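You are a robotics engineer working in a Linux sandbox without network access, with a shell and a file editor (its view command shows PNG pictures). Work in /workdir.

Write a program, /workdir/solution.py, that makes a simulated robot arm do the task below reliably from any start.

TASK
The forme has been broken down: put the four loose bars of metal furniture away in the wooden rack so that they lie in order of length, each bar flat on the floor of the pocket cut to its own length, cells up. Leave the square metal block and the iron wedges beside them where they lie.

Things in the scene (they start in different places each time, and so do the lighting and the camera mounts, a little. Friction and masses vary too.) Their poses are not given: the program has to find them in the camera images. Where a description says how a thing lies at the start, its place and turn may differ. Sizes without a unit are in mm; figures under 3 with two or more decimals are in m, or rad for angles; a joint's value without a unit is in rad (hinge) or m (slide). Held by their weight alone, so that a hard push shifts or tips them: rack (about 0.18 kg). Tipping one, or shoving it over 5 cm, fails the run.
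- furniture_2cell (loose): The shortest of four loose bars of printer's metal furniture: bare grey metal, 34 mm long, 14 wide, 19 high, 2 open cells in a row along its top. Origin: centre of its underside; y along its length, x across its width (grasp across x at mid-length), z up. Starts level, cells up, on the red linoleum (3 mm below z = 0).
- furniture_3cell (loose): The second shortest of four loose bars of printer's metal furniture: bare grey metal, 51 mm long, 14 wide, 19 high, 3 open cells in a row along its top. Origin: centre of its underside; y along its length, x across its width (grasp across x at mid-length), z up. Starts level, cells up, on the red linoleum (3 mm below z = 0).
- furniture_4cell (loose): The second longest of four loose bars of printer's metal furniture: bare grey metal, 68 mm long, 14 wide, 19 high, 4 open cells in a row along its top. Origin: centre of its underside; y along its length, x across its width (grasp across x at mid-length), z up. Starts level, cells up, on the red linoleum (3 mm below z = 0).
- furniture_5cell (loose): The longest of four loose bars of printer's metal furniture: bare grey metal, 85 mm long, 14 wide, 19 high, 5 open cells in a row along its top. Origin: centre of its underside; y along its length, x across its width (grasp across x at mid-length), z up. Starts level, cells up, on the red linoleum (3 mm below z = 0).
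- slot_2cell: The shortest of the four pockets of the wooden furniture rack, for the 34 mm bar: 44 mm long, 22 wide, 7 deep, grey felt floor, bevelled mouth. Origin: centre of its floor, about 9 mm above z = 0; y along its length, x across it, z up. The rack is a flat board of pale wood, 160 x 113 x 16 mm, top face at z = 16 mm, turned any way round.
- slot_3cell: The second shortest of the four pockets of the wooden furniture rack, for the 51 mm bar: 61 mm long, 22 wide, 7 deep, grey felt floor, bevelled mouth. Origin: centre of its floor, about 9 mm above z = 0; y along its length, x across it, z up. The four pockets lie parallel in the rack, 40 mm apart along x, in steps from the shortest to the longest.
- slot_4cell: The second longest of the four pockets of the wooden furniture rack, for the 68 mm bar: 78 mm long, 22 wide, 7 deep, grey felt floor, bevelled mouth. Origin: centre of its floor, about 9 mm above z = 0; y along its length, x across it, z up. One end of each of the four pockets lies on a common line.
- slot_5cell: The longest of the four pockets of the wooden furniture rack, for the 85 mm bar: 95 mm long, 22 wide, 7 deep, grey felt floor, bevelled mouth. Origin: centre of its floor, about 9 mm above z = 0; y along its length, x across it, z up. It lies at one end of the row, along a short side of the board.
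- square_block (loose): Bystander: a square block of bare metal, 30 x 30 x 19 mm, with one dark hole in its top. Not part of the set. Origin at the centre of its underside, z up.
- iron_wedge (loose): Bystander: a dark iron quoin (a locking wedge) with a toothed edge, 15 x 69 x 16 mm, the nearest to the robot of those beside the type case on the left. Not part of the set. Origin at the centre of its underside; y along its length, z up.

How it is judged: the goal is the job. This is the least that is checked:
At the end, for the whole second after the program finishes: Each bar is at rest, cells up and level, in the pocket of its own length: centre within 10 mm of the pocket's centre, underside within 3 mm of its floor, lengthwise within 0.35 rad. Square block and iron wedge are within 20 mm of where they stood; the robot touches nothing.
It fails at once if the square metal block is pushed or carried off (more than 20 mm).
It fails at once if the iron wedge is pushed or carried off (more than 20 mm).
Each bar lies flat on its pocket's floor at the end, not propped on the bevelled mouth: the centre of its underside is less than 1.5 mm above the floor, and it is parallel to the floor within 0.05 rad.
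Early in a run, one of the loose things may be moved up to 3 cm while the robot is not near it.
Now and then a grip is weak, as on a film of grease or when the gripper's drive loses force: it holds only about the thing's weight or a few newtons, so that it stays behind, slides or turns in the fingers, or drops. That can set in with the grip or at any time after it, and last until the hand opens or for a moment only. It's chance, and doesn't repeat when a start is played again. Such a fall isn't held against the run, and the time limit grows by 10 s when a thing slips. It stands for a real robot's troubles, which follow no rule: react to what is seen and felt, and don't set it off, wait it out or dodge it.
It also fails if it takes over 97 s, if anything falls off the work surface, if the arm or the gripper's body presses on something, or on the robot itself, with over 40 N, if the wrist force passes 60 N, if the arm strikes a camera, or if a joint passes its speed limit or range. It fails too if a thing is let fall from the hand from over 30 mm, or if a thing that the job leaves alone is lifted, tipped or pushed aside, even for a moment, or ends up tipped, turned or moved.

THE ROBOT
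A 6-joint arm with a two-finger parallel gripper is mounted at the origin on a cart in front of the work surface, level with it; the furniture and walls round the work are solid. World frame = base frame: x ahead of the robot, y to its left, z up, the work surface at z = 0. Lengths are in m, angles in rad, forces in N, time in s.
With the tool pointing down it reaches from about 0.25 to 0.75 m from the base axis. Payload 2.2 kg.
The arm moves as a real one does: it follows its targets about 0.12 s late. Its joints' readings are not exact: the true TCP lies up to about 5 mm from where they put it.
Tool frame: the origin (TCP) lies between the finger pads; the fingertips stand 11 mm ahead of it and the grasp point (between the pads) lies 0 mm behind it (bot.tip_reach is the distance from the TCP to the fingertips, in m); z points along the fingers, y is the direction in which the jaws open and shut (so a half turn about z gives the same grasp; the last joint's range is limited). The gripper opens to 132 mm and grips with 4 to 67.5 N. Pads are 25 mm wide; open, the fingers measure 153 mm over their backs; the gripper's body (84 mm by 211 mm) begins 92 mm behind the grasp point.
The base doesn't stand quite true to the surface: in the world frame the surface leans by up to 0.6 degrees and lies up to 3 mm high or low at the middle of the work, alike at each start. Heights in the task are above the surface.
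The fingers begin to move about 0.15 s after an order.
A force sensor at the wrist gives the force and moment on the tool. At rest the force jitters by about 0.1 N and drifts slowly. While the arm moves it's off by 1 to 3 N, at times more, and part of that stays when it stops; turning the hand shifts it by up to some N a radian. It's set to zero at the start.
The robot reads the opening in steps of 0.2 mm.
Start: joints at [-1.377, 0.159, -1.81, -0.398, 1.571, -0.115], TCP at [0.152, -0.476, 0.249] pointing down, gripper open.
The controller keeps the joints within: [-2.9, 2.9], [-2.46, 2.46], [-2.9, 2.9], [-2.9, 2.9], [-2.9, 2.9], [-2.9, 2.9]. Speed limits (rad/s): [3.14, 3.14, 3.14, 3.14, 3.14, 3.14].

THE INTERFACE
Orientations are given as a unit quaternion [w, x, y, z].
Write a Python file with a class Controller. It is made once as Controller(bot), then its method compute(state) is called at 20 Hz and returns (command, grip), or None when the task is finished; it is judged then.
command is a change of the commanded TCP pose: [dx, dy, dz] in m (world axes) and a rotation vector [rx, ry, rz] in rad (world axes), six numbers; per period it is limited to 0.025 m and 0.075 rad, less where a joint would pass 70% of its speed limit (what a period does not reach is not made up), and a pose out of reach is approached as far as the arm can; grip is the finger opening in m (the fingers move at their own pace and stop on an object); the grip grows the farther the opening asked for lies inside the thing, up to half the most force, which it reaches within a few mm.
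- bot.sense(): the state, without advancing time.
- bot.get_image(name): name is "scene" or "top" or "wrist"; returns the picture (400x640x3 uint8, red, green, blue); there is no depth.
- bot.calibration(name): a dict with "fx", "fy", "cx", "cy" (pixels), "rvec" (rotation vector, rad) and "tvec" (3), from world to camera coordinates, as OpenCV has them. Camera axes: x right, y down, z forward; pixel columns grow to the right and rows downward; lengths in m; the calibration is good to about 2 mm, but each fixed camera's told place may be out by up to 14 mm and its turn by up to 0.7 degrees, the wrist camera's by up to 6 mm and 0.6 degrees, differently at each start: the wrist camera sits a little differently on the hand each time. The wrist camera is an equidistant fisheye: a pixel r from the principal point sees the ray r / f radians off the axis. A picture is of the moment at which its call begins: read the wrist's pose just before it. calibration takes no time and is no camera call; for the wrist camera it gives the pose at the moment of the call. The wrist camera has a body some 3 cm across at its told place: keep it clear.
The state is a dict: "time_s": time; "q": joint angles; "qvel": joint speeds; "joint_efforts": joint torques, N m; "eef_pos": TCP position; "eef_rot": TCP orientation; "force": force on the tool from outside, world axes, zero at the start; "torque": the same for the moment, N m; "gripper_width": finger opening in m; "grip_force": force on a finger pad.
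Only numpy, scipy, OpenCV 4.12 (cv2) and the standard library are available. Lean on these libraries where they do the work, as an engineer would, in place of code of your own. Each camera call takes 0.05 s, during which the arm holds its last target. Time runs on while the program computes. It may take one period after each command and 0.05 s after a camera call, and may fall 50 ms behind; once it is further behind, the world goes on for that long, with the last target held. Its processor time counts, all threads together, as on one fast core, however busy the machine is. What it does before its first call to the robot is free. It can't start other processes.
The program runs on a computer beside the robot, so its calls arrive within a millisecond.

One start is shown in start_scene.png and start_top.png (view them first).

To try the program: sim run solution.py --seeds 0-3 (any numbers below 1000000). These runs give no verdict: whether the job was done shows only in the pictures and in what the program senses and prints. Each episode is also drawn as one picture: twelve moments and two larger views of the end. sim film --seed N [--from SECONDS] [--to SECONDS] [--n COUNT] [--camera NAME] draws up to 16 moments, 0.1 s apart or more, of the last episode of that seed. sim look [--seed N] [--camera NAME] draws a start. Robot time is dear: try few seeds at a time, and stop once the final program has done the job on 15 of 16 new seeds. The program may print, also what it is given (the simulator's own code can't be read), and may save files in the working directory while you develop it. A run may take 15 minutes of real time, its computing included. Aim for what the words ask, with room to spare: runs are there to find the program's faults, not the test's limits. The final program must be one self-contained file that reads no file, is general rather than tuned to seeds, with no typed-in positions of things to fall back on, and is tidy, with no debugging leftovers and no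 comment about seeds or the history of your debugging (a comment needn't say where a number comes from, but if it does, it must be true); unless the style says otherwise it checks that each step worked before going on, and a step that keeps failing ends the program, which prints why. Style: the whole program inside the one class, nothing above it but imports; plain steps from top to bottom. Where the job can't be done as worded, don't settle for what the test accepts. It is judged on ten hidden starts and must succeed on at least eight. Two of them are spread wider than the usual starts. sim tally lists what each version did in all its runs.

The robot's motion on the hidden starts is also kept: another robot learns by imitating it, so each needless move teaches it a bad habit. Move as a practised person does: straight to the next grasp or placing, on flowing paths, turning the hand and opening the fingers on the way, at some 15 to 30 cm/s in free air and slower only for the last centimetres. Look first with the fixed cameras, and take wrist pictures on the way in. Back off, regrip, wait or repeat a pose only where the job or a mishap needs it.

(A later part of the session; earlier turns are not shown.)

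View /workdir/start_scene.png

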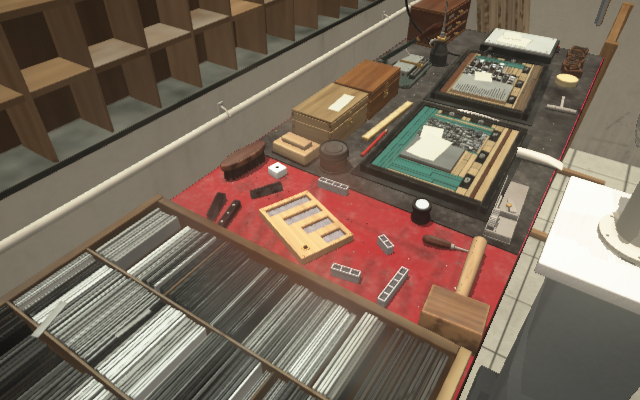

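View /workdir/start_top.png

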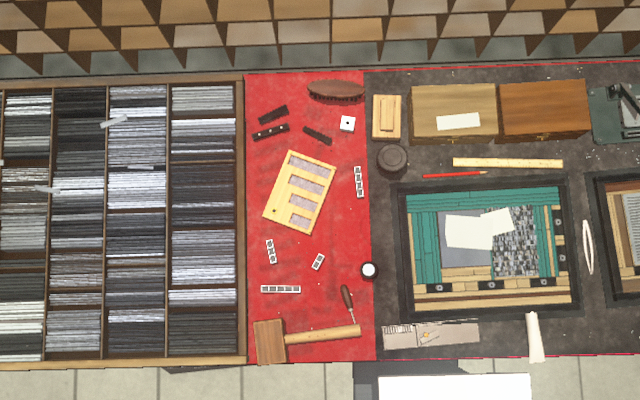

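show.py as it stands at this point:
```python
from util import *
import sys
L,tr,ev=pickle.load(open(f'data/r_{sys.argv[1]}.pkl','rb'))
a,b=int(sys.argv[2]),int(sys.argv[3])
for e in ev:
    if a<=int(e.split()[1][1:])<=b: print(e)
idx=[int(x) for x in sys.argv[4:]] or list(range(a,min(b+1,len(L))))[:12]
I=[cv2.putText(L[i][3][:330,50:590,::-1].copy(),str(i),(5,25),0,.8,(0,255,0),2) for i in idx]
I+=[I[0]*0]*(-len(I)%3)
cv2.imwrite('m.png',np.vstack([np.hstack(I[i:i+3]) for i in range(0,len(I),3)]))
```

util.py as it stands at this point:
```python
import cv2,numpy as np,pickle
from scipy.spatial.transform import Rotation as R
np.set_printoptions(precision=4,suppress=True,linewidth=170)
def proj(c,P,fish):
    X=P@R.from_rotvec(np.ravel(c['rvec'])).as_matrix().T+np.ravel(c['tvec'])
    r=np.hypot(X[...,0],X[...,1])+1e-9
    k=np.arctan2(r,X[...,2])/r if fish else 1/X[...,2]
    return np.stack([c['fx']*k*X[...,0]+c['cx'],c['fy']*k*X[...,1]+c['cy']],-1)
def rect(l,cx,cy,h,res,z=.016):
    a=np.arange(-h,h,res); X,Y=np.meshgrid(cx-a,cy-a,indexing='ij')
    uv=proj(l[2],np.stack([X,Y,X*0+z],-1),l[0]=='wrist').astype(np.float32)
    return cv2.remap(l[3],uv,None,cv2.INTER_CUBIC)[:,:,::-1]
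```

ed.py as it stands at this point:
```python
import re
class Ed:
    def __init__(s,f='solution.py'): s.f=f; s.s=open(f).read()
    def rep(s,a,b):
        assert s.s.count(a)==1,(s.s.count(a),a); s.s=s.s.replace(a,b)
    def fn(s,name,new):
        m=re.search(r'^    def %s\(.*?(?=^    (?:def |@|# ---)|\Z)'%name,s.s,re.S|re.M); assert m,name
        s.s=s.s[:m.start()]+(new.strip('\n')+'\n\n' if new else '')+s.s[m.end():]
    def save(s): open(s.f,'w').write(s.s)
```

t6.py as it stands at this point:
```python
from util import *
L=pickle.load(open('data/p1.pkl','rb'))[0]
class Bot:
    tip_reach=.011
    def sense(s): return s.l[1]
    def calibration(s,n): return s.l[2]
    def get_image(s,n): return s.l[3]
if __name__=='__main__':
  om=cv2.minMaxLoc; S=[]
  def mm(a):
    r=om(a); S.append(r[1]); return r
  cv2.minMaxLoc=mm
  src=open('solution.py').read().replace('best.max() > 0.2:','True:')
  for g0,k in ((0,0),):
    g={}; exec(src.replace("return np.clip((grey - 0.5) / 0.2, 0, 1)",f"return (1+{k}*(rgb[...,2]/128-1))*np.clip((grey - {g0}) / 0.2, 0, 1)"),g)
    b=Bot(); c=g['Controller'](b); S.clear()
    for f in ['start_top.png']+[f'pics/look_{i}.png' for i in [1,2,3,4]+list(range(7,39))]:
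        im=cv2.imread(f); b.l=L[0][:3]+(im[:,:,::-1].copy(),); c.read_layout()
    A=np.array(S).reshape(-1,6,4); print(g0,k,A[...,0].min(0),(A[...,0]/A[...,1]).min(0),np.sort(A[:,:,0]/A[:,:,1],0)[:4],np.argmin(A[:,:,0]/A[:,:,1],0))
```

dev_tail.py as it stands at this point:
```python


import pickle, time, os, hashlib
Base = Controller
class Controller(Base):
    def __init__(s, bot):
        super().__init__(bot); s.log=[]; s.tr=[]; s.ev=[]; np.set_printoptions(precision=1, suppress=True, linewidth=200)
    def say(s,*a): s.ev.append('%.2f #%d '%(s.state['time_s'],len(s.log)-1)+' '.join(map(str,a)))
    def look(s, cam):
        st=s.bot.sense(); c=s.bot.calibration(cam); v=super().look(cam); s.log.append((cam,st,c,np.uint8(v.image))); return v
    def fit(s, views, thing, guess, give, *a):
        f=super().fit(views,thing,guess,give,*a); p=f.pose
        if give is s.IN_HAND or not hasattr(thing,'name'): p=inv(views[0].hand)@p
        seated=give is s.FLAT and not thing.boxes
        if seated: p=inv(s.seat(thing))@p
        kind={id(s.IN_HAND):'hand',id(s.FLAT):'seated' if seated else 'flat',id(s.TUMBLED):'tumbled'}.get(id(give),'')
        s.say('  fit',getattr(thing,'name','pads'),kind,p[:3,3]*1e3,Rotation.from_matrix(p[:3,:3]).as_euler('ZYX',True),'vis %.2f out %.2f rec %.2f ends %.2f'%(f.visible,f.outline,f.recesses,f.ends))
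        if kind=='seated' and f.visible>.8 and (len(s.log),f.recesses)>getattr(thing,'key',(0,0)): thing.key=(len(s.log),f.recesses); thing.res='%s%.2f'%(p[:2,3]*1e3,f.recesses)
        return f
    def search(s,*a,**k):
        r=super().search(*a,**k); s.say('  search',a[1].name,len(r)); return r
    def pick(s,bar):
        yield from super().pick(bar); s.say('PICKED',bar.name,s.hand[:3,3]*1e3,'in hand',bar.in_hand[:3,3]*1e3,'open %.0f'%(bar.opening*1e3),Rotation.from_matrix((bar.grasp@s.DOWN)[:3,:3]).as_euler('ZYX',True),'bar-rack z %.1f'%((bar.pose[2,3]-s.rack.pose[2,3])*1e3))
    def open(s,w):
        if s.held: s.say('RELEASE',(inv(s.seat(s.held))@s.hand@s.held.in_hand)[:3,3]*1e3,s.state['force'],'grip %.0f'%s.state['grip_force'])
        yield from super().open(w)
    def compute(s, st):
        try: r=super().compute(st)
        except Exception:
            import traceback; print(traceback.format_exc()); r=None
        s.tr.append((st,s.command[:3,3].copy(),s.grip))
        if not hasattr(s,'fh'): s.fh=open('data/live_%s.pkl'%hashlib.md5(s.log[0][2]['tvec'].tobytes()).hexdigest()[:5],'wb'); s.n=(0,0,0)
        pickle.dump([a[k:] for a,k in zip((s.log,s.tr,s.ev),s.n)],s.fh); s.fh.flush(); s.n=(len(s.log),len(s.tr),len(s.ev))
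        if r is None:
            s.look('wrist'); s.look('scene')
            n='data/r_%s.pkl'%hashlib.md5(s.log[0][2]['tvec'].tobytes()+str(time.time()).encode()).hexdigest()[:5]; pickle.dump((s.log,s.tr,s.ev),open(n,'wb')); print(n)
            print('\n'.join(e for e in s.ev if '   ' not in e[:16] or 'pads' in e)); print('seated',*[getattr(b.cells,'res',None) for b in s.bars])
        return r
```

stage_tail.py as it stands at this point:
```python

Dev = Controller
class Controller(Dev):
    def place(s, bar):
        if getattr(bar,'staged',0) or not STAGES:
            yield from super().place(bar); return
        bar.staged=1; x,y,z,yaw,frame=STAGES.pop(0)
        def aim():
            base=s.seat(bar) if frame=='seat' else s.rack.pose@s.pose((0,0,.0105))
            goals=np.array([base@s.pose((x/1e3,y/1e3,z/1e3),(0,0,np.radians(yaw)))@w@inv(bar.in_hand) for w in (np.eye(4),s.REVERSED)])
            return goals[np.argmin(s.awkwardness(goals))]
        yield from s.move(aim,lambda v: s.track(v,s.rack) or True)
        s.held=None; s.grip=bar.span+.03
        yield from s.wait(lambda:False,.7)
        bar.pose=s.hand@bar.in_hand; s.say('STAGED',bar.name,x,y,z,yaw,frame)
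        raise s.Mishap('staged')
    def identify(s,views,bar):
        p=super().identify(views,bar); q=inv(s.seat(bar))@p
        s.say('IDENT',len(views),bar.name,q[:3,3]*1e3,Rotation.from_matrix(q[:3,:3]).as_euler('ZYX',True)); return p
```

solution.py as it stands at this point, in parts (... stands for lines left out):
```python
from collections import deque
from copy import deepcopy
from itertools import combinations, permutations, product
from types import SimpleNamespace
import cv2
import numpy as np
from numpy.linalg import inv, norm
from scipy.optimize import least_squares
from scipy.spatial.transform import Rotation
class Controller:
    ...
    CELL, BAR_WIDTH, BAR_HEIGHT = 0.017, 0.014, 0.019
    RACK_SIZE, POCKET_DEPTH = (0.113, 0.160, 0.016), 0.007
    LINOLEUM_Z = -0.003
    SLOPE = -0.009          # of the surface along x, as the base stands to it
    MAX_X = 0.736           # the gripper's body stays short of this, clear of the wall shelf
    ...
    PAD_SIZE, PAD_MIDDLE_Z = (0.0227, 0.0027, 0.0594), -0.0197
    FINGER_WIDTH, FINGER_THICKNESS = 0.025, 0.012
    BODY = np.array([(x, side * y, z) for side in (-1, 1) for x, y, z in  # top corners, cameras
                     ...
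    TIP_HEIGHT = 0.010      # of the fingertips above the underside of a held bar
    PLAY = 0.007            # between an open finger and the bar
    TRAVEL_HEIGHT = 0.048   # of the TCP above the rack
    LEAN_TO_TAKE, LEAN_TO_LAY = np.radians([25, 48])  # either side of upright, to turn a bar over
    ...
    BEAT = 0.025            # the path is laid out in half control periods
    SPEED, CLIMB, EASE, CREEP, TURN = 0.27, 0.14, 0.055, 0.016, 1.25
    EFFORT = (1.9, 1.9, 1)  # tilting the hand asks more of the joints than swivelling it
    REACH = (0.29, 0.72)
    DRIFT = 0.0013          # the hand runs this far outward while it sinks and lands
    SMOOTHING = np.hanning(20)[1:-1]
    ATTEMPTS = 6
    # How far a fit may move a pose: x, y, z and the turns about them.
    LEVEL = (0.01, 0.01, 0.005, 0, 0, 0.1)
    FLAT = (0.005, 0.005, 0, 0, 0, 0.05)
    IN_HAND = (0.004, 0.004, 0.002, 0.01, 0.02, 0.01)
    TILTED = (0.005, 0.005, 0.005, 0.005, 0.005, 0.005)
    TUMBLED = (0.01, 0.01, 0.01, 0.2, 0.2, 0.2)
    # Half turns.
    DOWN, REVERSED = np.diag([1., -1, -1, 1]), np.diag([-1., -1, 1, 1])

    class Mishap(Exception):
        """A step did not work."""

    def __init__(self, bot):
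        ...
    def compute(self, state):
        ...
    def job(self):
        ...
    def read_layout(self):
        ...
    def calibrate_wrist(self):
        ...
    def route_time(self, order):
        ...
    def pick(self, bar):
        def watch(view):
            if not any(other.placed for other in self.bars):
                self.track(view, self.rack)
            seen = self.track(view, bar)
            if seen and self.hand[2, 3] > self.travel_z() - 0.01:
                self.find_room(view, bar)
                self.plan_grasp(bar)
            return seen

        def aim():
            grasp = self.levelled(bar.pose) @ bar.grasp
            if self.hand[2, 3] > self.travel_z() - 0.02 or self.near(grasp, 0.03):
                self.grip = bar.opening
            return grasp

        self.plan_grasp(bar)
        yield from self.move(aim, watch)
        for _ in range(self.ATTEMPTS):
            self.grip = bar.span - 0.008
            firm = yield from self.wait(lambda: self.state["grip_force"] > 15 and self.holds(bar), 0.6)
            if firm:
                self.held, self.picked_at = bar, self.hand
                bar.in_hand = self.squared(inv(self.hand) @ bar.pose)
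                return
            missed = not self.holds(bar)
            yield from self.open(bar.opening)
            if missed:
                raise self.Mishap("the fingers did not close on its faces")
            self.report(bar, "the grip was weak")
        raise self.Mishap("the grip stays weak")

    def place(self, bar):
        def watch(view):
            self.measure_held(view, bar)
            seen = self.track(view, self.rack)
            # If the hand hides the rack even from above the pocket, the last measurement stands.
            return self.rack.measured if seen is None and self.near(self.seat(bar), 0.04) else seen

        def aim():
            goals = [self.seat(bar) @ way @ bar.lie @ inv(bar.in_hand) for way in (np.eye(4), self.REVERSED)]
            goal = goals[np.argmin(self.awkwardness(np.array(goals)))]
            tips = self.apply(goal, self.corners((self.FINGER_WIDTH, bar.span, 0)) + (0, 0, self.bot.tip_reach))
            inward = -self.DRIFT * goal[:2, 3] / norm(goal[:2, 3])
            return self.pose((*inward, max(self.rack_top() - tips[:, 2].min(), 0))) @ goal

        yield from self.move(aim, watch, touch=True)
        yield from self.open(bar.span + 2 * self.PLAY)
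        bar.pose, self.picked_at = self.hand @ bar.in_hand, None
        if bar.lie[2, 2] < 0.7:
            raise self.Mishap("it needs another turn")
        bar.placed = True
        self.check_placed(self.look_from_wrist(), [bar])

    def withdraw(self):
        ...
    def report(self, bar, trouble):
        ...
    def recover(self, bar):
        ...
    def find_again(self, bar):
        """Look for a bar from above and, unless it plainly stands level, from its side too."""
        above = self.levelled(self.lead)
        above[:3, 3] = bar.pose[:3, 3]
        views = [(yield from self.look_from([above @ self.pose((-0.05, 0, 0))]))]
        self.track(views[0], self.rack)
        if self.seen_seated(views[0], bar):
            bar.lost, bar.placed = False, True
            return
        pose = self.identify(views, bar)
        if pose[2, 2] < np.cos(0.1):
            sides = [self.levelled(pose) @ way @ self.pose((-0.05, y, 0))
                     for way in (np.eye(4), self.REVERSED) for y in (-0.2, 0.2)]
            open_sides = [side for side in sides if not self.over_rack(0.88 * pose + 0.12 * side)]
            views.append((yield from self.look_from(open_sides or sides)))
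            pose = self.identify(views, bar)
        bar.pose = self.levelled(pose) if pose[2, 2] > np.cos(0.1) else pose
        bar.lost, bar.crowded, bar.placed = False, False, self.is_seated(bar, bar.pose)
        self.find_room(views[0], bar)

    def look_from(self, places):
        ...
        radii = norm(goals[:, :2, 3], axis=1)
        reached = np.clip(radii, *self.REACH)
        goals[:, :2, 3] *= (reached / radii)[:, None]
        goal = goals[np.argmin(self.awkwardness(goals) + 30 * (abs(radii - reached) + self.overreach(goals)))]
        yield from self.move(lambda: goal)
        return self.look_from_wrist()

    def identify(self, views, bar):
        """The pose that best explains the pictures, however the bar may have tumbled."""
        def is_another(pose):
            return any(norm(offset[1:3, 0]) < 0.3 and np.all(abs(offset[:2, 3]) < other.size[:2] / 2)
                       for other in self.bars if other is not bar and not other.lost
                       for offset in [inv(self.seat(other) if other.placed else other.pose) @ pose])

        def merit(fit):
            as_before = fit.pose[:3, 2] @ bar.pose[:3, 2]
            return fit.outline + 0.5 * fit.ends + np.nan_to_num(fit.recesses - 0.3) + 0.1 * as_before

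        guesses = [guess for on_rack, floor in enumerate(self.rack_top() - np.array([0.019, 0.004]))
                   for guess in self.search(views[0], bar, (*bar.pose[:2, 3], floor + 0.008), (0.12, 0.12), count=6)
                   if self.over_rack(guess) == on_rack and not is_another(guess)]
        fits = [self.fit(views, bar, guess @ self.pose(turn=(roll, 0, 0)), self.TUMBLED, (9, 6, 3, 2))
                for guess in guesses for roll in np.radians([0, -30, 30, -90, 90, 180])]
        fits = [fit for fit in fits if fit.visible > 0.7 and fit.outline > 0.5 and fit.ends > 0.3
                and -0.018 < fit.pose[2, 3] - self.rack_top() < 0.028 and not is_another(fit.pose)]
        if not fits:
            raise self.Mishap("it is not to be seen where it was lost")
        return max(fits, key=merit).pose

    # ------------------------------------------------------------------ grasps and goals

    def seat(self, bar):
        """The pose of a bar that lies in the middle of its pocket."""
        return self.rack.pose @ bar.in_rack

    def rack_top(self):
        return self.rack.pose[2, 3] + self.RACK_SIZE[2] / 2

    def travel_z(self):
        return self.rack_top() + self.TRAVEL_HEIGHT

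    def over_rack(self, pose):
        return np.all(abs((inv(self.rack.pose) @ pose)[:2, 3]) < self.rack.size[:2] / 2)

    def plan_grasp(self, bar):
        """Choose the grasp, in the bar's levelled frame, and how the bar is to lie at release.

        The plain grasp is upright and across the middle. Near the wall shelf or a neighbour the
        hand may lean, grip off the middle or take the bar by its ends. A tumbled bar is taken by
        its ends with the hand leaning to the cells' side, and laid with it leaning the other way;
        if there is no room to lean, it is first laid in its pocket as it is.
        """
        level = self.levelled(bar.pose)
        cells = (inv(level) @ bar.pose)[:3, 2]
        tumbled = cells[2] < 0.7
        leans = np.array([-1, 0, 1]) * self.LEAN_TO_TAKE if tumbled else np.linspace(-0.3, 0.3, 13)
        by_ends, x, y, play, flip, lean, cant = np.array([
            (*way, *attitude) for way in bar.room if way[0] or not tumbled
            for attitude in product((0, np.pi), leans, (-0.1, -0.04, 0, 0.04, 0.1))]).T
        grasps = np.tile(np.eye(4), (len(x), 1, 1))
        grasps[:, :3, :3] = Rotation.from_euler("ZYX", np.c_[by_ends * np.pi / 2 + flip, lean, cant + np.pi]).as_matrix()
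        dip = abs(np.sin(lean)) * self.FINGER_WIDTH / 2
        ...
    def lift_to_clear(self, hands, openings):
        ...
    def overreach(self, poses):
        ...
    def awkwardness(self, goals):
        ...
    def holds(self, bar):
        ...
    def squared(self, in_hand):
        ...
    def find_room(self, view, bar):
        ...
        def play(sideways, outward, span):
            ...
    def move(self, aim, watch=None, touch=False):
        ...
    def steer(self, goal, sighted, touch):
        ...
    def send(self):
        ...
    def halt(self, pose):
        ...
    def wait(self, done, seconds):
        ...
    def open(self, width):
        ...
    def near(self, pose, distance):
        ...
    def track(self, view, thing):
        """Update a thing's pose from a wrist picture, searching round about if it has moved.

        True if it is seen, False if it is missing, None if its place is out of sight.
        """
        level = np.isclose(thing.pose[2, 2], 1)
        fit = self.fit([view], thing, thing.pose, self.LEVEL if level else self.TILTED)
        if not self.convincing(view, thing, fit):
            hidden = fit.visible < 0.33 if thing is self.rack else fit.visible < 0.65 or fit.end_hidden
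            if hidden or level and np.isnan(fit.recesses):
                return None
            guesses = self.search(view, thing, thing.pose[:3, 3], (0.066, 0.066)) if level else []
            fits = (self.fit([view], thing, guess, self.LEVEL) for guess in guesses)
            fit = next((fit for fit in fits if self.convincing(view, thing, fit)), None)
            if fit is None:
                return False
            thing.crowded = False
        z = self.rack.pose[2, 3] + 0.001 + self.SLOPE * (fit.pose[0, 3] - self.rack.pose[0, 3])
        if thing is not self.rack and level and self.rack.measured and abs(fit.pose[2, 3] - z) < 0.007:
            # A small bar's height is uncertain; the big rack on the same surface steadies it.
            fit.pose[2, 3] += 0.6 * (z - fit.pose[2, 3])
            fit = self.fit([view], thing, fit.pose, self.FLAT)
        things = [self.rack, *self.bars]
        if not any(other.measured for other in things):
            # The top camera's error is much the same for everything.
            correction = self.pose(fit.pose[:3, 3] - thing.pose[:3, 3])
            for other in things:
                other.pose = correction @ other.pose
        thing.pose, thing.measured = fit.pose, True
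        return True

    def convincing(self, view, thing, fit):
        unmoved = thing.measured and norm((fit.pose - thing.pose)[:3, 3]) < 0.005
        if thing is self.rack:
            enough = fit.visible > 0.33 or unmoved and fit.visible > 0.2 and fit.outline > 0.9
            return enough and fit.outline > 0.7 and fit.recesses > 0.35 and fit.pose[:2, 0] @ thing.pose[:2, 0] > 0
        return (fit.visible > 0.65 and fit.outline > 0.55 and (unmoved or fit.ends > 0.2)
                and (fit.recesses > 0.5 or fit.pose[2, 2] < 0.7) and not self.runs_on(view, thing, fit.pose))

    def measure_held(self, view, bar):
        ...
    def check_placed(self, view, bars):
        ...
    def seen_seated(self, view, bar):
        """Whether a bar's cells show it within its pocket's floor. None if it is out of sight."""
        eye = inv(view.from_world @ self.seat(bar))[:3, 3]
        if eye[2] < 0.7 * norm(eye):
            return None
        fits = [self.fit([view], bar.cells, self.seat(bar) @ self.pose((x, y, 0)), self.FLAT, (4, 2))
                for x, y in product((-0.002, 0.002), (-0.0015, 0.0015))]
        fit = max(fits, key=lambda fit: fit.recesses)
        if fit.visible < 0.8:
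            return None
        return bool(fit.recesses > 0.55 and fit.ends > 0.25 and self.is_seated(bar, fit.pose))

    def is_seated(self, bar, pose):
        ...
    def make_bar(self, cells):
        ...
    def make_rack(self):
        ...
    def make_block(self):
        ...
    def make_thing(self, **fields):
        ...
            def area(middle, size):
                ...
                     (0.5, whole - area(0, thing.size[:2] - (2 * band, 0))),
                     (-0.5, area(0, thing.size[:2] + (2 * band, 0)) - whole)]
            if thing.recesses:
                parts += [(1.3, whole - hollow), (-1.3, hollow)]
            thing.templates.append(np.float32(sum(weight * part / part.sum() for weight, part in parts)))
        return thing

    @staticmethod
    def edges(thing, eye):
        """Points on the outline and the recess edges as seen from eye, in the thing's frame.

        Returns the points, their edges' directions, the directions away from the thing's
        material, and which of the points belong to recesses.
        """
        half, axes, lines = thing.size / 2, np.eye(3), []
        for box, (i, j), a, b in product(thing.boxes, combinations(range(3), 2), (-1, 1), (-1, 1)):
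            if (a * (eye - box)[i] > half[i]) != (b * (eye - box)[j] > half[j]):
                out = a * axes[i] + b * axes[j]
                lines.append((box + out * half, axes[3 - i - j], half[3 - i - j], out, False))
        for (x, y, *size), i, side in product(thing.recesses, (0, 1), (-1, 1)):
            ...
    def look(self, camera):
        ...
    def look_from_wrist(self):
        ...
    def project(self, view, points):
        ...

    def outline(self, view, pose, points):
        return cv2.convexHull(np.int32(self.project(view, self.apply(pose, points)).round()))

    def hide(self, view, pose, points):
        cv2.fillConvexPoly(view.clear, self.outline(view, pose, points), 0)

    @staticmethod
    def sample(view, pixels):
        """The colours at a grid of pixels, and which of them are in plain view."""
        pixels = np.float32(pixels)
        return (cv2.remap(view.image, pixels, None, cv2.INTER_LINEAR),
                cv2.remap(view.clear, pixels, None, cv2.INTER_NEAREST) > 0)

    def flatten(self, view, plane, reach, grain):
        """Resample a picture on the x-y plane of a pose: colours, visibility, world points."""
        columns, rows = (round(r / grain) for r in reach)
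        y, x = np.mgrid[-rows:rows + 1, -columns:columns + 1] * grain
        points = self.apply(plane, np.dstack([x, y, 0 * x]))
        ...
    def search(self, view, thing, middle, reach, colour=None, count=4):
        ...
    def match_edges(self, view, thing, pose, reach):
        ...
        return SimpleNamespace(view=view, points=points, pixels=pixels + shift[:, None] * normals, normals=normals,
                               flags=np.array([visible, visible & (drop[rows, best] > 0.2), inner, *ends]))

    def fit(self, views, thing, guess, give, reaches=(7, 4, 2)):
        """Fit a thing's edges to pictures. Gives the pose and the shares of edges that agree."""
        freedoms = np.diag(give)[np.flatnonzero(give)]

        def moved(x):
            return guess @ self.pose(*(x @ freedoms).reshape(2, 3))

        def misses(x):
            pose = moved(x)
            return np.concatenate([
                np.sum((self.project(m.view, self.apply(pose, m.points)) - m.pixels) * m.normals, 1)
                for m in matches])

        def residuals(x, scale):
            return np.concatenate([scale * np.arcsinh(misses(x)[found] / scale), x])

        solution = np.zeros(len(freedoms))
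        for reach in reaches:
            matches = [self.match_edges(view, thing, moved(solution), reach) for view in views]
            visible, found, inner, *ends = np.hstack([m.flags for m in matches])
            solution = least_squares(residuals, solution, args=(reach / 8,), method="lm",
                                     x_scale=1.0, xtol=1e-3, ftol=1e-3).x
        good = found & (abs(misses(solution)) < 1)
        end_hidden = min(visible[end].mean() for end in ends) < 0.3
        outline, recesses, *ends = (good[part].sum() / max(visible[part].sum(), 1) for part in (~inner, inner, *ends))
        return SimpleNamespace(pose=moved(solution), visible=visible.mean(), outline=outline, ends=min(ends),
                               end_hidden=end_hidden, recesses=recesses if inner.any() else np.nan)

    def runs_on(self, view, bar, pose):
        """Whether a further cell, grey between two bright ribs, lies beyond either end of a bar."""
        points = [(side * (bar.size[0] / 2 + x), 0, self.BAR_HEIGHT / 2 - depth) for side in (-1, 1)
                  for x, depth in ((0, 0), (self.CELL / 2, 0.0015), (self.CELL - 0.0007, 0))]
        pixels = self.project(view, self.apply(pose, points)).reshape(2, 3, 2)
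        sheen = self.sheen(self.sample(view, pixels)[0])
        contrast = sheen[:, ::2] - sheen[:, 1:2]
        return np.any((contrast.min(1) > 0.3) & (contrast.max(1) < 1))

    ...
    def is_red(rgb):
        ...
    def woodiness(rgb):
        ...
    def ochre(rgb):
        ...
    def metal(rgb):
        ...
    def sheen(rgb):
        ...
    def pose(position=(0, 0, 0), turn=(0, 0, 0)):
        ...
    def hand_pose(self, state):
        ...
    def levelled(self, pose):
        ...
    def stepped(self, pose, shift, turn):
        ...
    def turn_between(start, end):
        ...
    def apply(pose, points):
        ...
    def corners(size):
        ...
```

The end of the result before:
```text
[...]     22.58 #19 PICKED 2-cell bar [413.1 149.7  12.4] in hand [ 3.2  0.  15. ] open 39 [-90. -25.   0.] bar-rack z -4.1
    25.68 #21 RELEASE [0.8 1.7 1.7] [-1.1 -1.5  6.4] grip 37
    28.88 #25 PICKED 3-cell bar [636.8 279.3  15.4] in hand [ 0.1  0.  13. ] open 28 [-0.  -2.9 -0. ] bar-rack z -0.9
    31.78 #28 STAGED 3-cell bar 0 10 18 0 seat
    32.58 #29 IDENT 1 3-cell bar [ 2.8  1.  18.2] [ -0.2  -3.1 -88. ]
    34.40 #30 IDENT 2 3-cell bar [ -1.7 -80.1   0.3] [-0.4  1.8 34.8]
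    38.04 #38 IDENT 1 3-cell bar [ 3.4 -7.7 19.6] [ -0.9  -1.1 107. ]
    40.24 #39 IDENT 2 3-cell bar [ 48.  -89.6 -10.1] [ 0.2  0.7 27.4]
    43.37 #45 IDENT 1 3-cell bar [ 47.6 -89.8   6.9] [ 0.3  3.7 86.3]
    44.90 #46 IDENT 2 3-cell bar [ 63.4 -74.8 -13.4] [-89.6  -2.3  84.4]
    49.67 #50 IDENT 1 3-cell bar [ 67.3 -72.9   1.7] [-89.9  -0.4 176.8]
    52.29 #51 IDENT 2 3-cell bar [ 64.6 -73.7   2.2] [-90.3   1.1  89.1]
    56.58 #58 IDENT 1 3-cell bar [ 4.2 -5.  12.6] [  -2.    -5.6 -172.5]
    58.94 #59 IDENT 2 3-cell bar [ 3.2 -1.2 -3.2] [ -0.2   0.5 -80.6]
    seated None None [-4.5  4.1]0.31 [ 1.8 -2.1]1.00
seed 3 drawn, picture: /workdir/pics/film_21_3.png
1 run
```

```bash
cd /workdir; python3 show.py 0f071 29 30 22 29 30 38 39 45 50 58 59 | awk '{o=0; for(i=1;i<=NF;i++) if($i=="out") o=$(i+1); if(o>0.45 || $0!~/tumbled/) print}' | cut -c1-125; sim tally | tail -2;  python3 -c "
from util import *
L,tr,ev=pickle.load(open(f'data/r_0f071.pkl','rb'))
print('\n'.join(e for e in ev if '#14' in e or '#13' in e or '#12' in e))
for st,p,g in tr:
    if 14.1<st['time_s']<14.7: print(round(st['time_s'],2),(st['eef_pos']*1e3).round(1),(p*1e3).round(1),round(st['gripper_width'],4),g,st['force'].round(1),st['q'].round(2))
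"
```

View /workdir/m.png

```text
32.58 #29   fit rack  [502.7 202.2   3.6] [119.8   0.    0. ] vis 1.00 out 1.00 rec 0.89 ends 0.95
32.58 #29   fit 3-cell bar seated [-5.  -1.5  0. ] [0.1 0.  0. ] vis 1.00 out 0.00 rec 0.02 ends 0.00
32.58 #29   fit 3-cell bar seated [-5.   1.5  0. ] [0.1 0.  0. ] vis 1.00 out 0.00 rec 0.05 ends 0.00
32.58 #29   fit 3-cell bar seated [ 2.  -1.5  0. ] [0. 0. 0.] vis 1.00 out 0.00 rec 0.00 ends 0.00
32.58 #29   fit 3-cell bar seated [2.  1.5 0. ] [0. 0. 0.] vis 1.00 out 0.00 rec 0.00 ends 0.00
32.58 #29   search 3-cell bar 6
32.58 #29   search 3-cell bar 6
32.58 #29   fit 3-cell bar tumbled [531.9 242.9  55.8] [124.6 -12.9  20.3] vis 1.00 out 0.61 rec 0.32 ends 0.29
32.58 #29   fit 3-cell bar tumbled [546.2 260.   16.9] [122.4  -5.2 -43.5] vis 1.00 out 0.49 rec 0.24 ends 0.26
32.58 #29   fit 3-cell bar tumbled [532.3 242.8  55.8] [120.7  -2.  -78.8] vis 1.00 out 0.71 rec 0.00 ends 0.29
32.58 #29   fit 3-cell bar tumbled [532.3 242.8  55.8] [120.7  -2.  100.9] vis 1.00 out 0.71 rec nan ends 0.43
32.58 #29   fit 3-cell bar tumbled [532.2 242.5  56.3] [ 121.6   -4.3 -154.7] vis 1.00 out 0.70 rec nan ends 0.46
32.58 #29   fit 3-cell bar tumbled [521.5 261.6  21.8] [ 27.6 -10.6 -40.1] vis 1.00 out 0.48 rec 0.10 ends 0.24
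32.58 #29   fit 3-cell bar tumbled [519.3 259.2  28.4] [  28.9   -3.4 -101.2] vis 1.00 out 0.50 rec nan ends 0.43
32.58 #29   fit 3-cell bar tumbled [519.3 259.2  28.4] [28.9 -3.4 78.8] vis 1.00 out 0.50 rec nan ends 0.43
32.58 #29   fit 3-cell bar tumbled [491.5 179.6  32.2] [119.5   0.9  19.2] vis 1.00 out 0.88 rec 0.00 ends 0.52
32.58 #29   fit 3-cell bar tumbled [492.  179.9  31.5] [119.7   0.5 -26.8] vis 1.00 out 0.91 rec 0.00 ends 0.52
32.58 #29   fit 3-cell bar tumbled [491.6 179.5  31.3] [119.5   1.9  20. ] vis 1.00 out 0.88 rec 0.00 ends 0.52
32.58 #29   fit 3-cell bar tumbled [491.4 179.5  32.3] [119.5  -3.1 -88. ] vis 1.00 out 0.96 rec nan ends 0.93
32.58 #29   fit 3-cell bar tumbled [491.4 179.5  32.3] [119.5  -3.1  92. ] vis 1.00 out 0.96 rec nan ends 0.93
32.58 #29   fit 3-cell bar tumbled [491.4 179.6  32.2] [ 119.5    0.7 -160.8] vis 1.00 out 0.89 rec nan ends 0.82
32.58 #29   fit 3-cell bar tumbled [546.7 215.   59. ] [119.9   0.3  19.6] vis 1.00 out 0.74 rec 0.31 ends 0.40
32.58 #29   fit 3-cell bar tumbled [570.4 216.9  18.3] [118.    4.6 -43.3] vis 1.00 out 0.48 rec 0.31 ends 0.29
32.58 #29   fit 3-cell bar tumbled [548.5 214.6  56. ] [119.7   0.7 -79.2] vis 1.00 out 0.74 rec 0.00 ends 0.29
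32.58 #29   fit 3-cell bar tumbled [548.5 214.6  56.1] [119.8   0.6 100.4] vis 1.00 out 0.73 rec nan ends 0.43
32.58 #29   fit 3-cell bar tumbled [547.6 215.2  57.2] [ 120.3   -0.8 -155.4] vis 1.00 out 0.74 rec nan ends 0.43
32.58 #29   fit 3-cell bar tumbled [534.6 253.5  22.7] [122.4  -6.6 -10.8] vis 1.00 out 0.72 rec 0.00 ends 0.36
32.58 #29   fit 3-cell bar tumbled [536.5 254.1  18.9] [122.5  -6.6 -31.3] vis 1.00 out 0.73 rec 0.00 ends 0.38
32.58 #29   fit 3-cell bar tumbled [540.2 261.    1.3] [123.3  -9.2  69.9] vis 1.00 out 0.77 rec nan ends 0.64
32.58 #29   fit 3-cell bar tumbled [537.1 254.8  16.6] [ 120.    -0.2 -104.4] vis 1.00 out 0.65 rec nan ends 0.39
32.58 #29   fit 3-cell bar tumbled [537.1 254.8  16.6] [120.   -0.2  75.6] vis 1.00 out 0.65 rec nan ends 0.39
32.58 #29   fit 3-cell bar tumbled [533.6 251.3  27.8] [123.8  -9.8 167.7] vis 1.00 out 0.72 rec nan ends 0.54
32.58 #29 IDENT 1 3-cell bar [ 2.8  1.  18.2] [ -0.2  -3.1 -88. ]
34.40 #30   search 3-cell bar 6
34.40 #30   search 3-cell bar 6
34.40 #30   fit 3-cell bar tumbled [540.5 257.2  13.7] [120.4   0.   34.5] vis 1.00 out 0.55 rec 0.52 ends 0.40
34.40 #30   fit 3-cell bar tumbled [554.4 269.   -2.6] [121.   -1.8 -23. ] vis 1.00 out 0.58 rec 0.31 ends 0.39
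34.40 #30   fit 3-cell bar tumbled [540.5 257.2  13.7] [120.3   0.1  35. ] vis 1.00 out 0.55 rec 0.53 ends 0.40
34.40 #30   fit 3-cell bar tumbled [540.  257.4  14. ] [120.1   0.4 -72.2] vis 1.00 out 0.58 rec 0.02 ends 0.21
34.40 #30   fit 3-cell bar tumbled [547.5 263.5   5.7] [119.8   0.6 102.6] vis 1.00 out 0.59 rec nan ends 0.32
34.40 #30   fit 3-cell bar tumbled [540.2 257.2  13.7] [ 119.9    0.6 -147.3] vis 1.00 out 0.54 rec nan ends 0.32
34.40 #30   fit 3-cell bar tumbled [524.2 272.6   5.4] [31.2 10.3 10.1] vis 1.00 out 0.51 rec 0.17 ends 0.30
34.40 #30   fit 3-cell bar tumbled [524.2 273.    3.4] [  30.4    5.5 -170.4] vis 1.00 out 0.51 rec nan ends 0.46
34.40 #30   fit 3-cell bar tumbled [491.9 181.1  14. ] [119.7  -0.1  29.2] vis 1.00 out 0.74 rec 0.00 ends 0.39
34.40 #30   fit 3-cell bar tumbled [492.5 180.6  18.1] [119.7   0.7 -33.4] vis 1.00 out 0.84 rec 0.00 ends 0.35
34.40 #30   fit 3-cell bar tumbled [491.9 181.1  14. ] [119.7  -0.1  30.2] vis 1.00 out 0.74 rec 0.00 ends 0.39
34.40 #30   fit 3-cell bar tumbled [492.  180.8  13.6] [119.5   0.1 -79.9] vis 1.00 out 0.70 rec 0.31 ends 0.47
34.40 #30   fit 3-cell bar tumbled [491.9 181.1  14.4] [119.6  -1.3 102.5] vis 1.00 out 0.82 rec nan ends 0.54
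34.40 #30   fit 3-cell bar tumbled [491.9 181.1  13.9] [ 119.6   -0.1 -151.1] vis 1.00 out 0.71 rec nan ends 0.46
34.40 #30   fit 3-cell bar tumbled [564.1 215.9  14.4] [119.4   1.8  34.8] vis 1.00 out 0.57 rec 0.55 ends 0.39
34.40 #30   fit 3-cell bar tumbled [582.5 220.   -2. ] [119.4   1.3 -23.1] vis 1.00 out 0.59 rec 0.39 ends 0.40
34.40 #30   fit 3-cell bar tumbled [564.  215.9  14.4] [119.4   1.8  35.3] vis 1.00 out 0.57 rec 0.55 ends 0.39
34.40 #30   fit 3-cell bar tumbled [573.3 218.2   6.5] [119.    1.8 102.5] vis 1.00 out 0.55 rec nan ends 0.32
34.40 #30   fit 3-cell bar tumbled [574.1 216.7   6.5] [ 119.4    1.2 -151.1] vis 1.00 out 0.56 rec nan ends 0.32
34.40 #30   fit 3-cell bar tumbled [536.7 256.2  14.2] [123.5  -9.1  -9.2] vis 1.00 out 0.52 rec 0.15 ends 0.30
34.40 #30   fit 3-cell bar tumbled [536.9 254.7  17.2] [120.4  -0.3 -30.3] vis 1.00 out 0.64 rec 0.16 ends 0.36
34.40 #30   fit 3-cell bar tumbled [539.8 257.5  13.5] [120.2   0.2  47. ] vis 1.00 out 0.57 rec nan ends 0.45
34.40 #30   fit 3-cell bar tumbled [537.4 255.9  14.2] [ 119.5    1.2 -105.9] vis 1.00 out 0.52 rec nan ends 0.32
34.40 #30   fit 3-cell bar tumbled [537.4 255.9  14.2] [119.5   1.4  74.1] vis 1.00 out 0.51 rec nan ends 0.32
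34.40 #30   fit 3-cell bar tumbled [536.8 255.   15.3] [120.3   0.3 170.6] vis 1.00 out 0.50 rec nan ends 0.32
34.40 #30 IDENT 2 3-cell bar [ -1.7 -80.1   0.3] [-0.4  1.8 34.8]
version 12, dev.py: 1 runs, on seeds 3; peak wrist force 20 N, highest fall 3 mm, largest shift of a thing to be left alone 0 mm
The program as it stands hasn't run.
12.85 #12   fit rack  [502.1 201.9   4. ] [119.6   0.    0. ] vis 1.00 out 0.99 rec 0.93 ends 0.94
12.85 #12   fit 2-cell bar  [420.7 155.6   0.7] [122.7  -1.8 -83.9] vis 1.00 out 0.98 rec nan ends 0.96
13.60 #13   fit rack  [502.  202.2   4.5] [119.7   0.    0. ] vis 1.00 out 1.00 rec 0.94 ends 0.95
13.60 #13   fit 2-cell bar  [420.4 155.6  -0.6] [122.7  -1.8 -84. ] vis 1.00 out 0.82 rec nan ends 0.79
13.90 #14   fit rack  [502.3 202.1   4.5] [119.7   0.    0. ] vis 1.00 out 0.97 rec 0.92 ends 0.90
13.90 #14   fit 2-cell bar  [420.4 155.8  -2. ] [122.7  -1.8 -84. ] vis 1.00 out 0.83 rec nan ends 0.61
14.15 [411.9 150.1  23. ] [412.7 150.8  12.8] 0.039 0.039 [-1.2 -0.3  0.3] [ 0.11  1.01 -2.62 -2.46  1.76 -0.42]
14.2 [412.2 150.2  20.2] [412.7 150.8  10.9] 0.039 0.039 [-0.5  0.  -0.9] [ 0.11  1.03 -2.62 -2.47  1.76 -0.42]
14.25 [412.3 150.2  17.4] [412.7 150.8   9.6] 0.039 0.039 [-0.6 -0.  -0.6] [ 0.11  1.04 -2.61 -2.48  1.76 -0.42]
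14.3 [412.4 150.2  14.7] [412.7 150.8   8.8] 0.039 0.039 [ 0.1  0.3 -0.3] [ 0.11  1.05 -2.61 -2.49  1.76 -0.42]
14.35 [412.4 150.2  12.5] [412.7 150.8   8.4] 0.039 0.039 [-0.  -0.3 -0.5] [ 0.11  1.06 -2.61 -2.49  1.76 -0.42]
14.4 [412.7 150.3  11.8] [412.7 150.3  11.9] 0.039 0.039 [-10.5  -2.7  13.9] [ 0.11  1.07 -2.6  -2.5   1.76 -0.42]
14.45 [412.8 150.3  11.7] [412.4 150.2  12.3] 0.039 0.039 [-12.7  -3.1  17.3] [ 0.11  1.07 -2.6  -2.51  1.76 -0.42]
14.5 [412.8 150.3  11.7] [411.8 150.   13.2] 0.039 0.039 [-13.   -3.2  14.7] [ 0.11  1.07 -2.6  -2.51  1.76 -0.42]
14.55 [412.8 150.3  11.7] [411.  149.8  14.4] 0.039 0.039 [-13.4  -2.9  14.8] [ 0.11  1.07 -2.6  -2.51  1.76 -0.42]
14.6 [412.8 150.3  11.8] [410.  149.5  15.8] 0.039 0.039 [-10.3  -1.8  11.9] [ 0.11  1.07 -2.6  -2.51  1.76 -0.42]
14.65 [412.5 150.2  12. ] [409.2 149.3  17. ] 0.039 0.039 [-2.4  0.   4.6] [ 0.11  1.07 -2.61 -2.51  1.76 -0.42]
```

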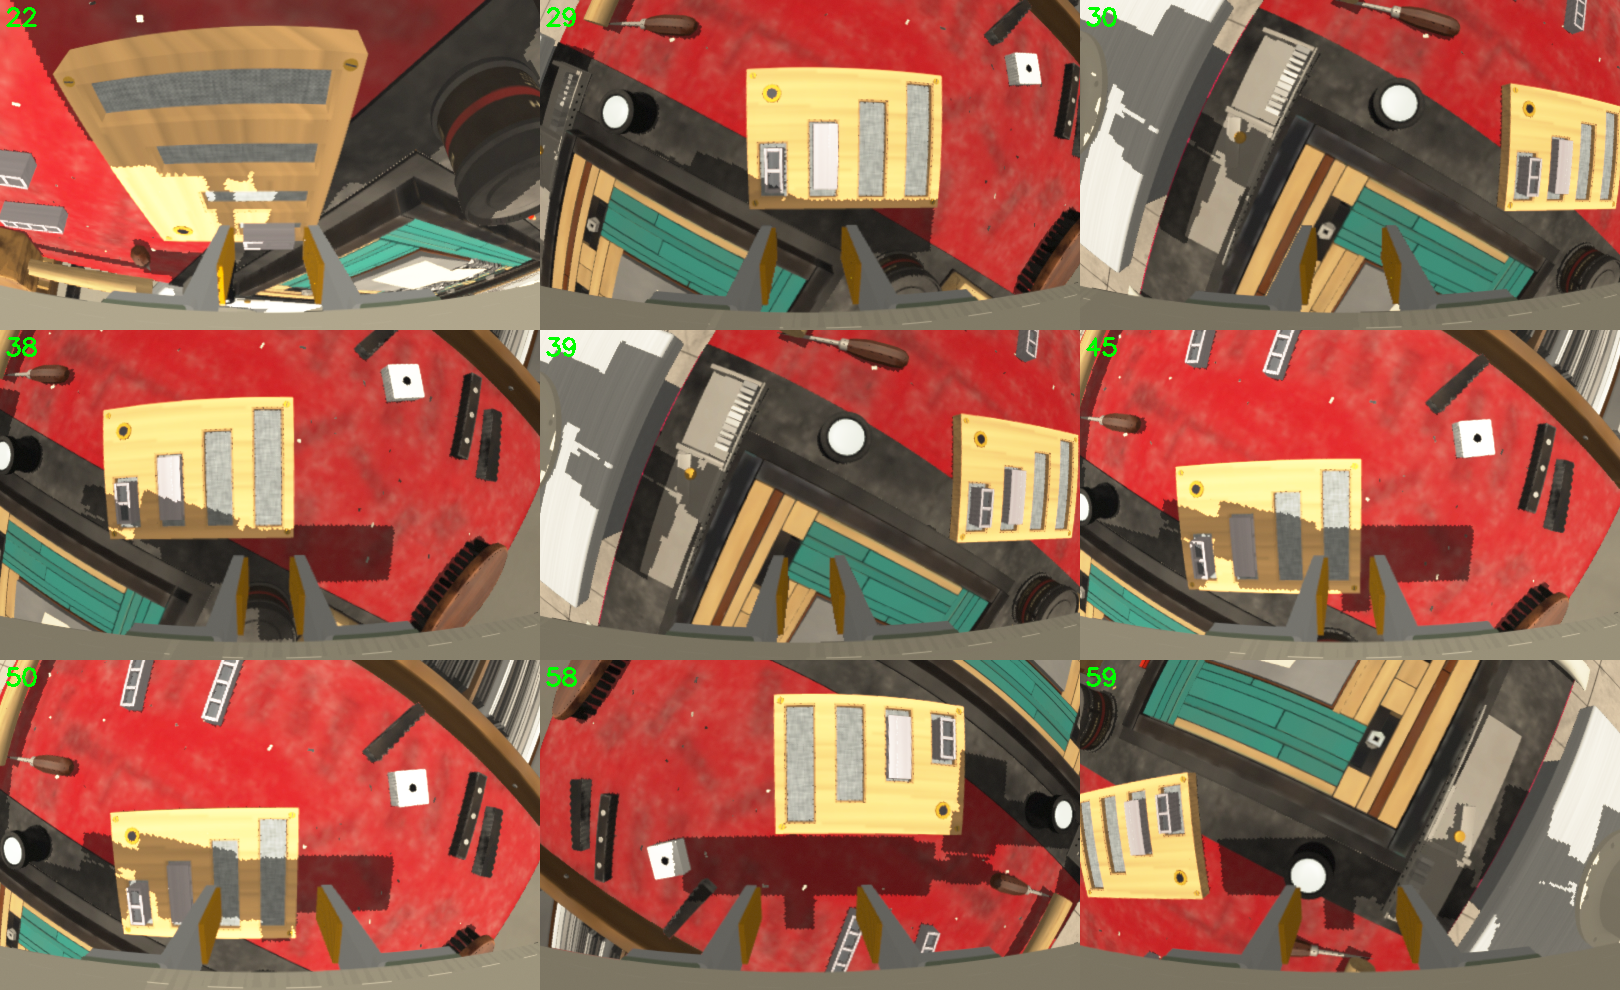

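```bash
cd /workdir; python3 - <<'E'
from ed import Ed
e=Ed()
e.fn("identify",'''
    def identify(self, views, bar):
        """The pose that best explains the pictures, however the bar may have tumbled."""
        others = [(self.seat(other) if other.placed else other.pose, other.size + 0.004)
                  for other in self.bars if other is not bar and not other.lost]
        pockets = [(self.seat(other) @ self.pose((0, 0, -0.007)), (other.size[0] + 0.012, 0.024, 0.005))
                   for other in self.bars]
        greys = [self.is_grey(view.image) & (view.clear > 0) for view in views]
        strays = [grey & ~self.covered(view, others + pockets) for view, grey in zip(views, greys)]

        def merit(fit):
            """Edges fit, it is grey all over, partly where nothing else is, and its cells show."""
            shapes = [self.covered(view, [(fit.pose, bar.size)]) for view in views]
            grey, stray = ([np.sum(mask[shape]) / max(shape.sum(), 1) for mask, shape in zip(masks, shapes)]
                           for masks in (greys, strays))
            contrasts = [self.cell_contrast(view, bar, fit.pose) for view in views if self.faces(view, fit.pose)]
            cells = np.interp(max(contrasts), (0, 0.4), (-0.4, 0.6)) if contrasts else 0
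            as_before = fit.pose[:3, 2] @ bar.pose[:3, 2]
            return (fit.outline + 0.5 * fit.ends + 3 * (np.mean(grey) - 1) + min(5 * max(stray), 1)
                    + cells + 0.05 * as_before)

        candidates = []
        for place in self.resting_places(views[0], bar):
            for roll in np.radians([0, -90, 90, 180, -30, 30]):
                height = abs(np.cos(roll)) * self.BAR_HEIGHT + abs(np.sin(roll)) * self.BAR_WIDTH
                guess = place @ self.pose((0, 0, height / 2), (roll, 0, 0))
                if np.isclose(np.sin(2 * roll), 0):
                    fit = self.fit(views, bar, guess, self.FLAT, (5, 3, 2))
                    candidates.append((merit(fit), fit.pose))
                fit = self.fit(views, bar, guess, self.PROPPED, (9, 6, 3, 2))
                if -0.010 < fit.pose[2, 3] - self.rack_top() < 0.024:
                    candidates.append((merit(fit) - 0.25, fit.pose))
        score, pose = max(candidates, key=lambda candidate: candidate[0])
        if score < 1.3 * (len(views) - 1):
            raise self.Mishap("it is not to be seen where it was lost")
        return pose, score

    def resting_places(self, view, bar):
        """Level poses for the underside of a fallen bar: on the table, on the rack, in a pocket."""
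        places = []
        for on_rack, floor in enumerate((self.floor_z(bar.pose), self.rack_top())):
            guesses = self.search(view, bar, (*bar.pose[:2, 3], floor + 0.007), (0.12, 0.12), count=10)
            places += [self.pose((0, 0, -0.007)) @ guess for guess in guesses if self.over_rack(guess) == on_rack][:4]
        for other in self.bars:
            slack = (other.size[0] - bar.size[0]) / 2
            if not other.placed:
                places += [self.seat(other) @ self.pose((x, 0, -self.BAR_HEIGHT / 2))
                           for x in np.arange(-slack, slack + 0.001, self.CELL / 2)]
        return places
''')
e.rep('''        pose = self.identify(views, bar)
        if pose[2, 2] < np.cos(0.1):''','''        pose, score = self.identify(views, bar)
        if pose[2, 2] < np.cos(0.1) or score < 2.5:''')
e.rep("            pose = self.identify(views, bar)\n","            pose, score = self.identify(views, bar)\n        if score < 1.3:\n            raise self.Mishap(\"it is not to be seen where it was lost\")\n")
e.rep('''        score, pose = max(candidates, key=lambda candidate: candidate[0])
        if score < 1.3 * (len(views) - 1):
            raise self.Mishap("it is not to be seen where it was lost")
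        return pose, score
''','''        return max(candidates, key=lambda candidate: candidate[1])
''')
e.rep("(merit(fit), fit.pose)","(fit.pose, merit(fit))"); e.rep("(merit(fit) - 0.25, fit.pose)","(fit.pose, merit(fit) - 0.25)")
e.rep("    TILTED = (0.005, 0.005, 0.005, 0.005, 0.005, 0.005)\n    TUMBLED","    PROPPED")
e.rep("    def travel_z(",'''    def floor_z(self, pose):
        """The height of the linoleum under a pose, as the rack's height implies it."""
        return self.rack_top() - self.RACK_SIZE[2] - 0.0005 + self.SLOPE * (pose - self.rack.pose)[0, 3]

    def travel_z(''')
e.rep("self.rack.pose[2, 3] + 0.001 + self.SLOPE * (fit.pose[0, 3] - self.rack.pose[0, 3])","self.floor_z(fit.pose) + self.BAR_HEIGHT / 2")
e.rep('''        level = np.isclose(thing.pose[2, 2], 1)
        fit = self.fit([view], thing, thing.pose, self.LEVEL if level else self.TILTED)
''','''        fit = self.fit([view], thing, thing.pose, self.LEVEL)
''')
e.rep("if hidden or level and np.isnan(fit.recesses):","if hidden or not self.faces(view, thing.pose):")
e.rep("(0.066, 0.066)) if level else []","(0.066, 0.066))")
e.rep("self.rack and level and self","self.rack and self")
e.rep("(fit.recesses > 0.5 or fit.pose[2, 2] < 0.7)","fit.recesses > 0.5")
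e.rep("recesses=recesses if inner.any() else np.nan","recesses=recesses")
e.rep('''        def watch(view):
            if not any(''','''        # One picture from above is no match for the close study that a fallen bar has just had.
        fallen = self.over_rack(bar.pose) and bar.failures or not np.isclose(bar.pose[2, 2], 1)

        def watch(view):
            if not any(''')
e.rep("yield from self.move(aim, watch)\n","yield from self.move(aim, None if fallen else watch)\n")
e.rep('''        def moved(x):
            return guess @ self.pose(*(x @ freedoms).reshape(2, 3))
''','''        level = self.levelled(guess)
        attitude = inv(level) @ guess

        def moved(x):
            return level @ self.pose(*(x @ freedoms).reshape(2, 3)) @ attitude
''')
e.rep("np.flatnonzero(give)]\n\n","np.flatnonzero(give)]\n")
e.rep("    def runs_on(",'''    def cell_contrast(self, view, bar, pose):
        """How much darker the places of a bar's cells are than the ribs between them."""
        places = np.arange(self.CELL / 2, bar.size[0] - 0.001, self.CELL / 2) - bar.size[0] / 2
        points = [(x, 0.002 * pose[2, 1], self.BAR_HEIGHT / 2) for x in places]
        sheen = self.sheen(self.sample(view, self.project(view, self.apply(pose, points))[None])[0])[0]
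        return np.median(sheen[1::2] - np.maximum(sheen[:-1:2], sheen[2::2]))

    def runs_on(''')
e.rep("    def hide(",'''    def covered(self, view, boxes):
        """The pixels that boxes, each a pose and a size, take up in a picture."""
        mask = np.zeros_like(view.clear)
        for pose, size in boxes:
            cv2.fillConvexPoly(mask, self.outline(view, pose, self.corners(size)), 1)
        return mask > 0

    @staticmethod
    def faces(view, pose, steepness=0.45):
        """Whether the camera stands high enough over a thing to look into its recesses."""
        eye = inv(view.from_world @ pose)[:3, 3]
        return eye[2] > steepness * norm(eye)

    def hide(''')
e.rep('''        eye = inv(view.from_world @ self.seat(bar))[:3, 3]
        if eye[2] < 0.7 * norm(eye):''','''        if not self.faces(view, self.seat(bar), 0.7):''')
e.rep("    @staticmethod\n    def woodiness",'''    @staticmethod
    def is_grey(rgb):
        red, green, blue = np.moveaxis(rgb, -1, 0)
        return (red < 1.35 * green) & (green - blue < 27) & (blue > 40)

    @staticmethod
    def woodiness''')
e.save()
e=Ed('dev_tail.py'); e.rep("s.TUMBLED","s.PROPPED"); e.rep("        s.say('  fit'","        if not getattr(s,'quiet',0): s.say('  fit'"); e.save()
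e=Ed('stage_tail.py'); e.rep("p=super().identify(views,bar);","s.quiet=1; p,sc=super().identify(views,bar); s.quiet=0;"); e.rep("True)); return p","True),round(sc,2)); return p,sc"); e.save()
E
cat > t12.py <<'E'
from t6 import *
from solution import *
import time
L=pickle.load(open('data/r_0f071.pkl','rb'))[0]
b=Bot(); c=Controller(b); b.l=L[0]; c.read_layout(); b.l=L[1]; c.state=L[1][1]; c.calibrate_wrist()
def V(i): b.l=L[i]; c.state=L[i][1]; return c.look_from_wrist()
np.set_printoptions(precision=1)
for n,i,j in ((2,10,11),(2,15,16),(3,29,30),(3,38,39),(3,45,39),(3,50,30),(3,58,59)):
    bar=c.bars[5-n]; c.bars[3].placed=n==3; v=V(i); c.track(v,c.rack); bar.pose=c.seat(bar)
    for vs in([v],[v,V(j)]):
        t=time.process_time(); p,s=c.identify(vs,bar); q=inv(c.seat(bar))@p; print(i,len(vs),q[:3,3]*1e3,R.from_matrix(q[:3,:3]).as_euler('ZYX',True),round(s,2),round(time.process_time()-t,1),'s')
E
OMP_NUM_THREADS=1 python3 t12.py
```

```text
10 1 [ 25.3  34.7 -11.6] [  2.5   0.  -90. ] 2.36 2.5 s
10 2 [ 25.4  34.6 -11.6] [ 2.9  0.  90. ] 2.27 4.1 s
15 1 [ 24.6  34.6 -11.6] [  3.5   0.  -90. ] 2.47 2.4 s
15 2 [ 25.1  34.5 -11.6] [ 3.3  0.  90. ] 2.35 4.2 s
29 1 [ 2.8  1.  18.3] [ -0.3  -2.7 -88. ] 1.06 1.7 s
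29 2 [3.5 0.1 0. ] [ -0.1   0.  180. ] 1.44 2.4 s
38 1 [ 17.  -79.9  -2.5] [  0.2   0.  -90. ] 0.96 1.6 s
38 2 [ 3.7 -0.6 -1.1] [ -0.3   0.9 109. ] 1.3 2.5 s
45 1 [ 38.1 -80.3  -2.5] [ -0.   0. -90.] 1.12 1.7 s
45 2 [ 3.6 -1.2 -2.7] [ -0.5  -0.7 102.6] 1.27 2.7 s
50 1 [ 38.6 -79.4  -2.5] [  0.7   0.  -90. ] 1.03 1.7 s
50 2 [ 5.  -1.6 -1.3] [ -0.1   0.7 171. ] 1.23 2.7 s
58 1 [ 36.4 -79.5  -2.5] [ -0.3   0.  -90. ] 1.15 1.8 s
58 2 [ 3.5 -0.2 -1.1] [ -0.1   0.2 104.7] 1.26 2.6 s
```

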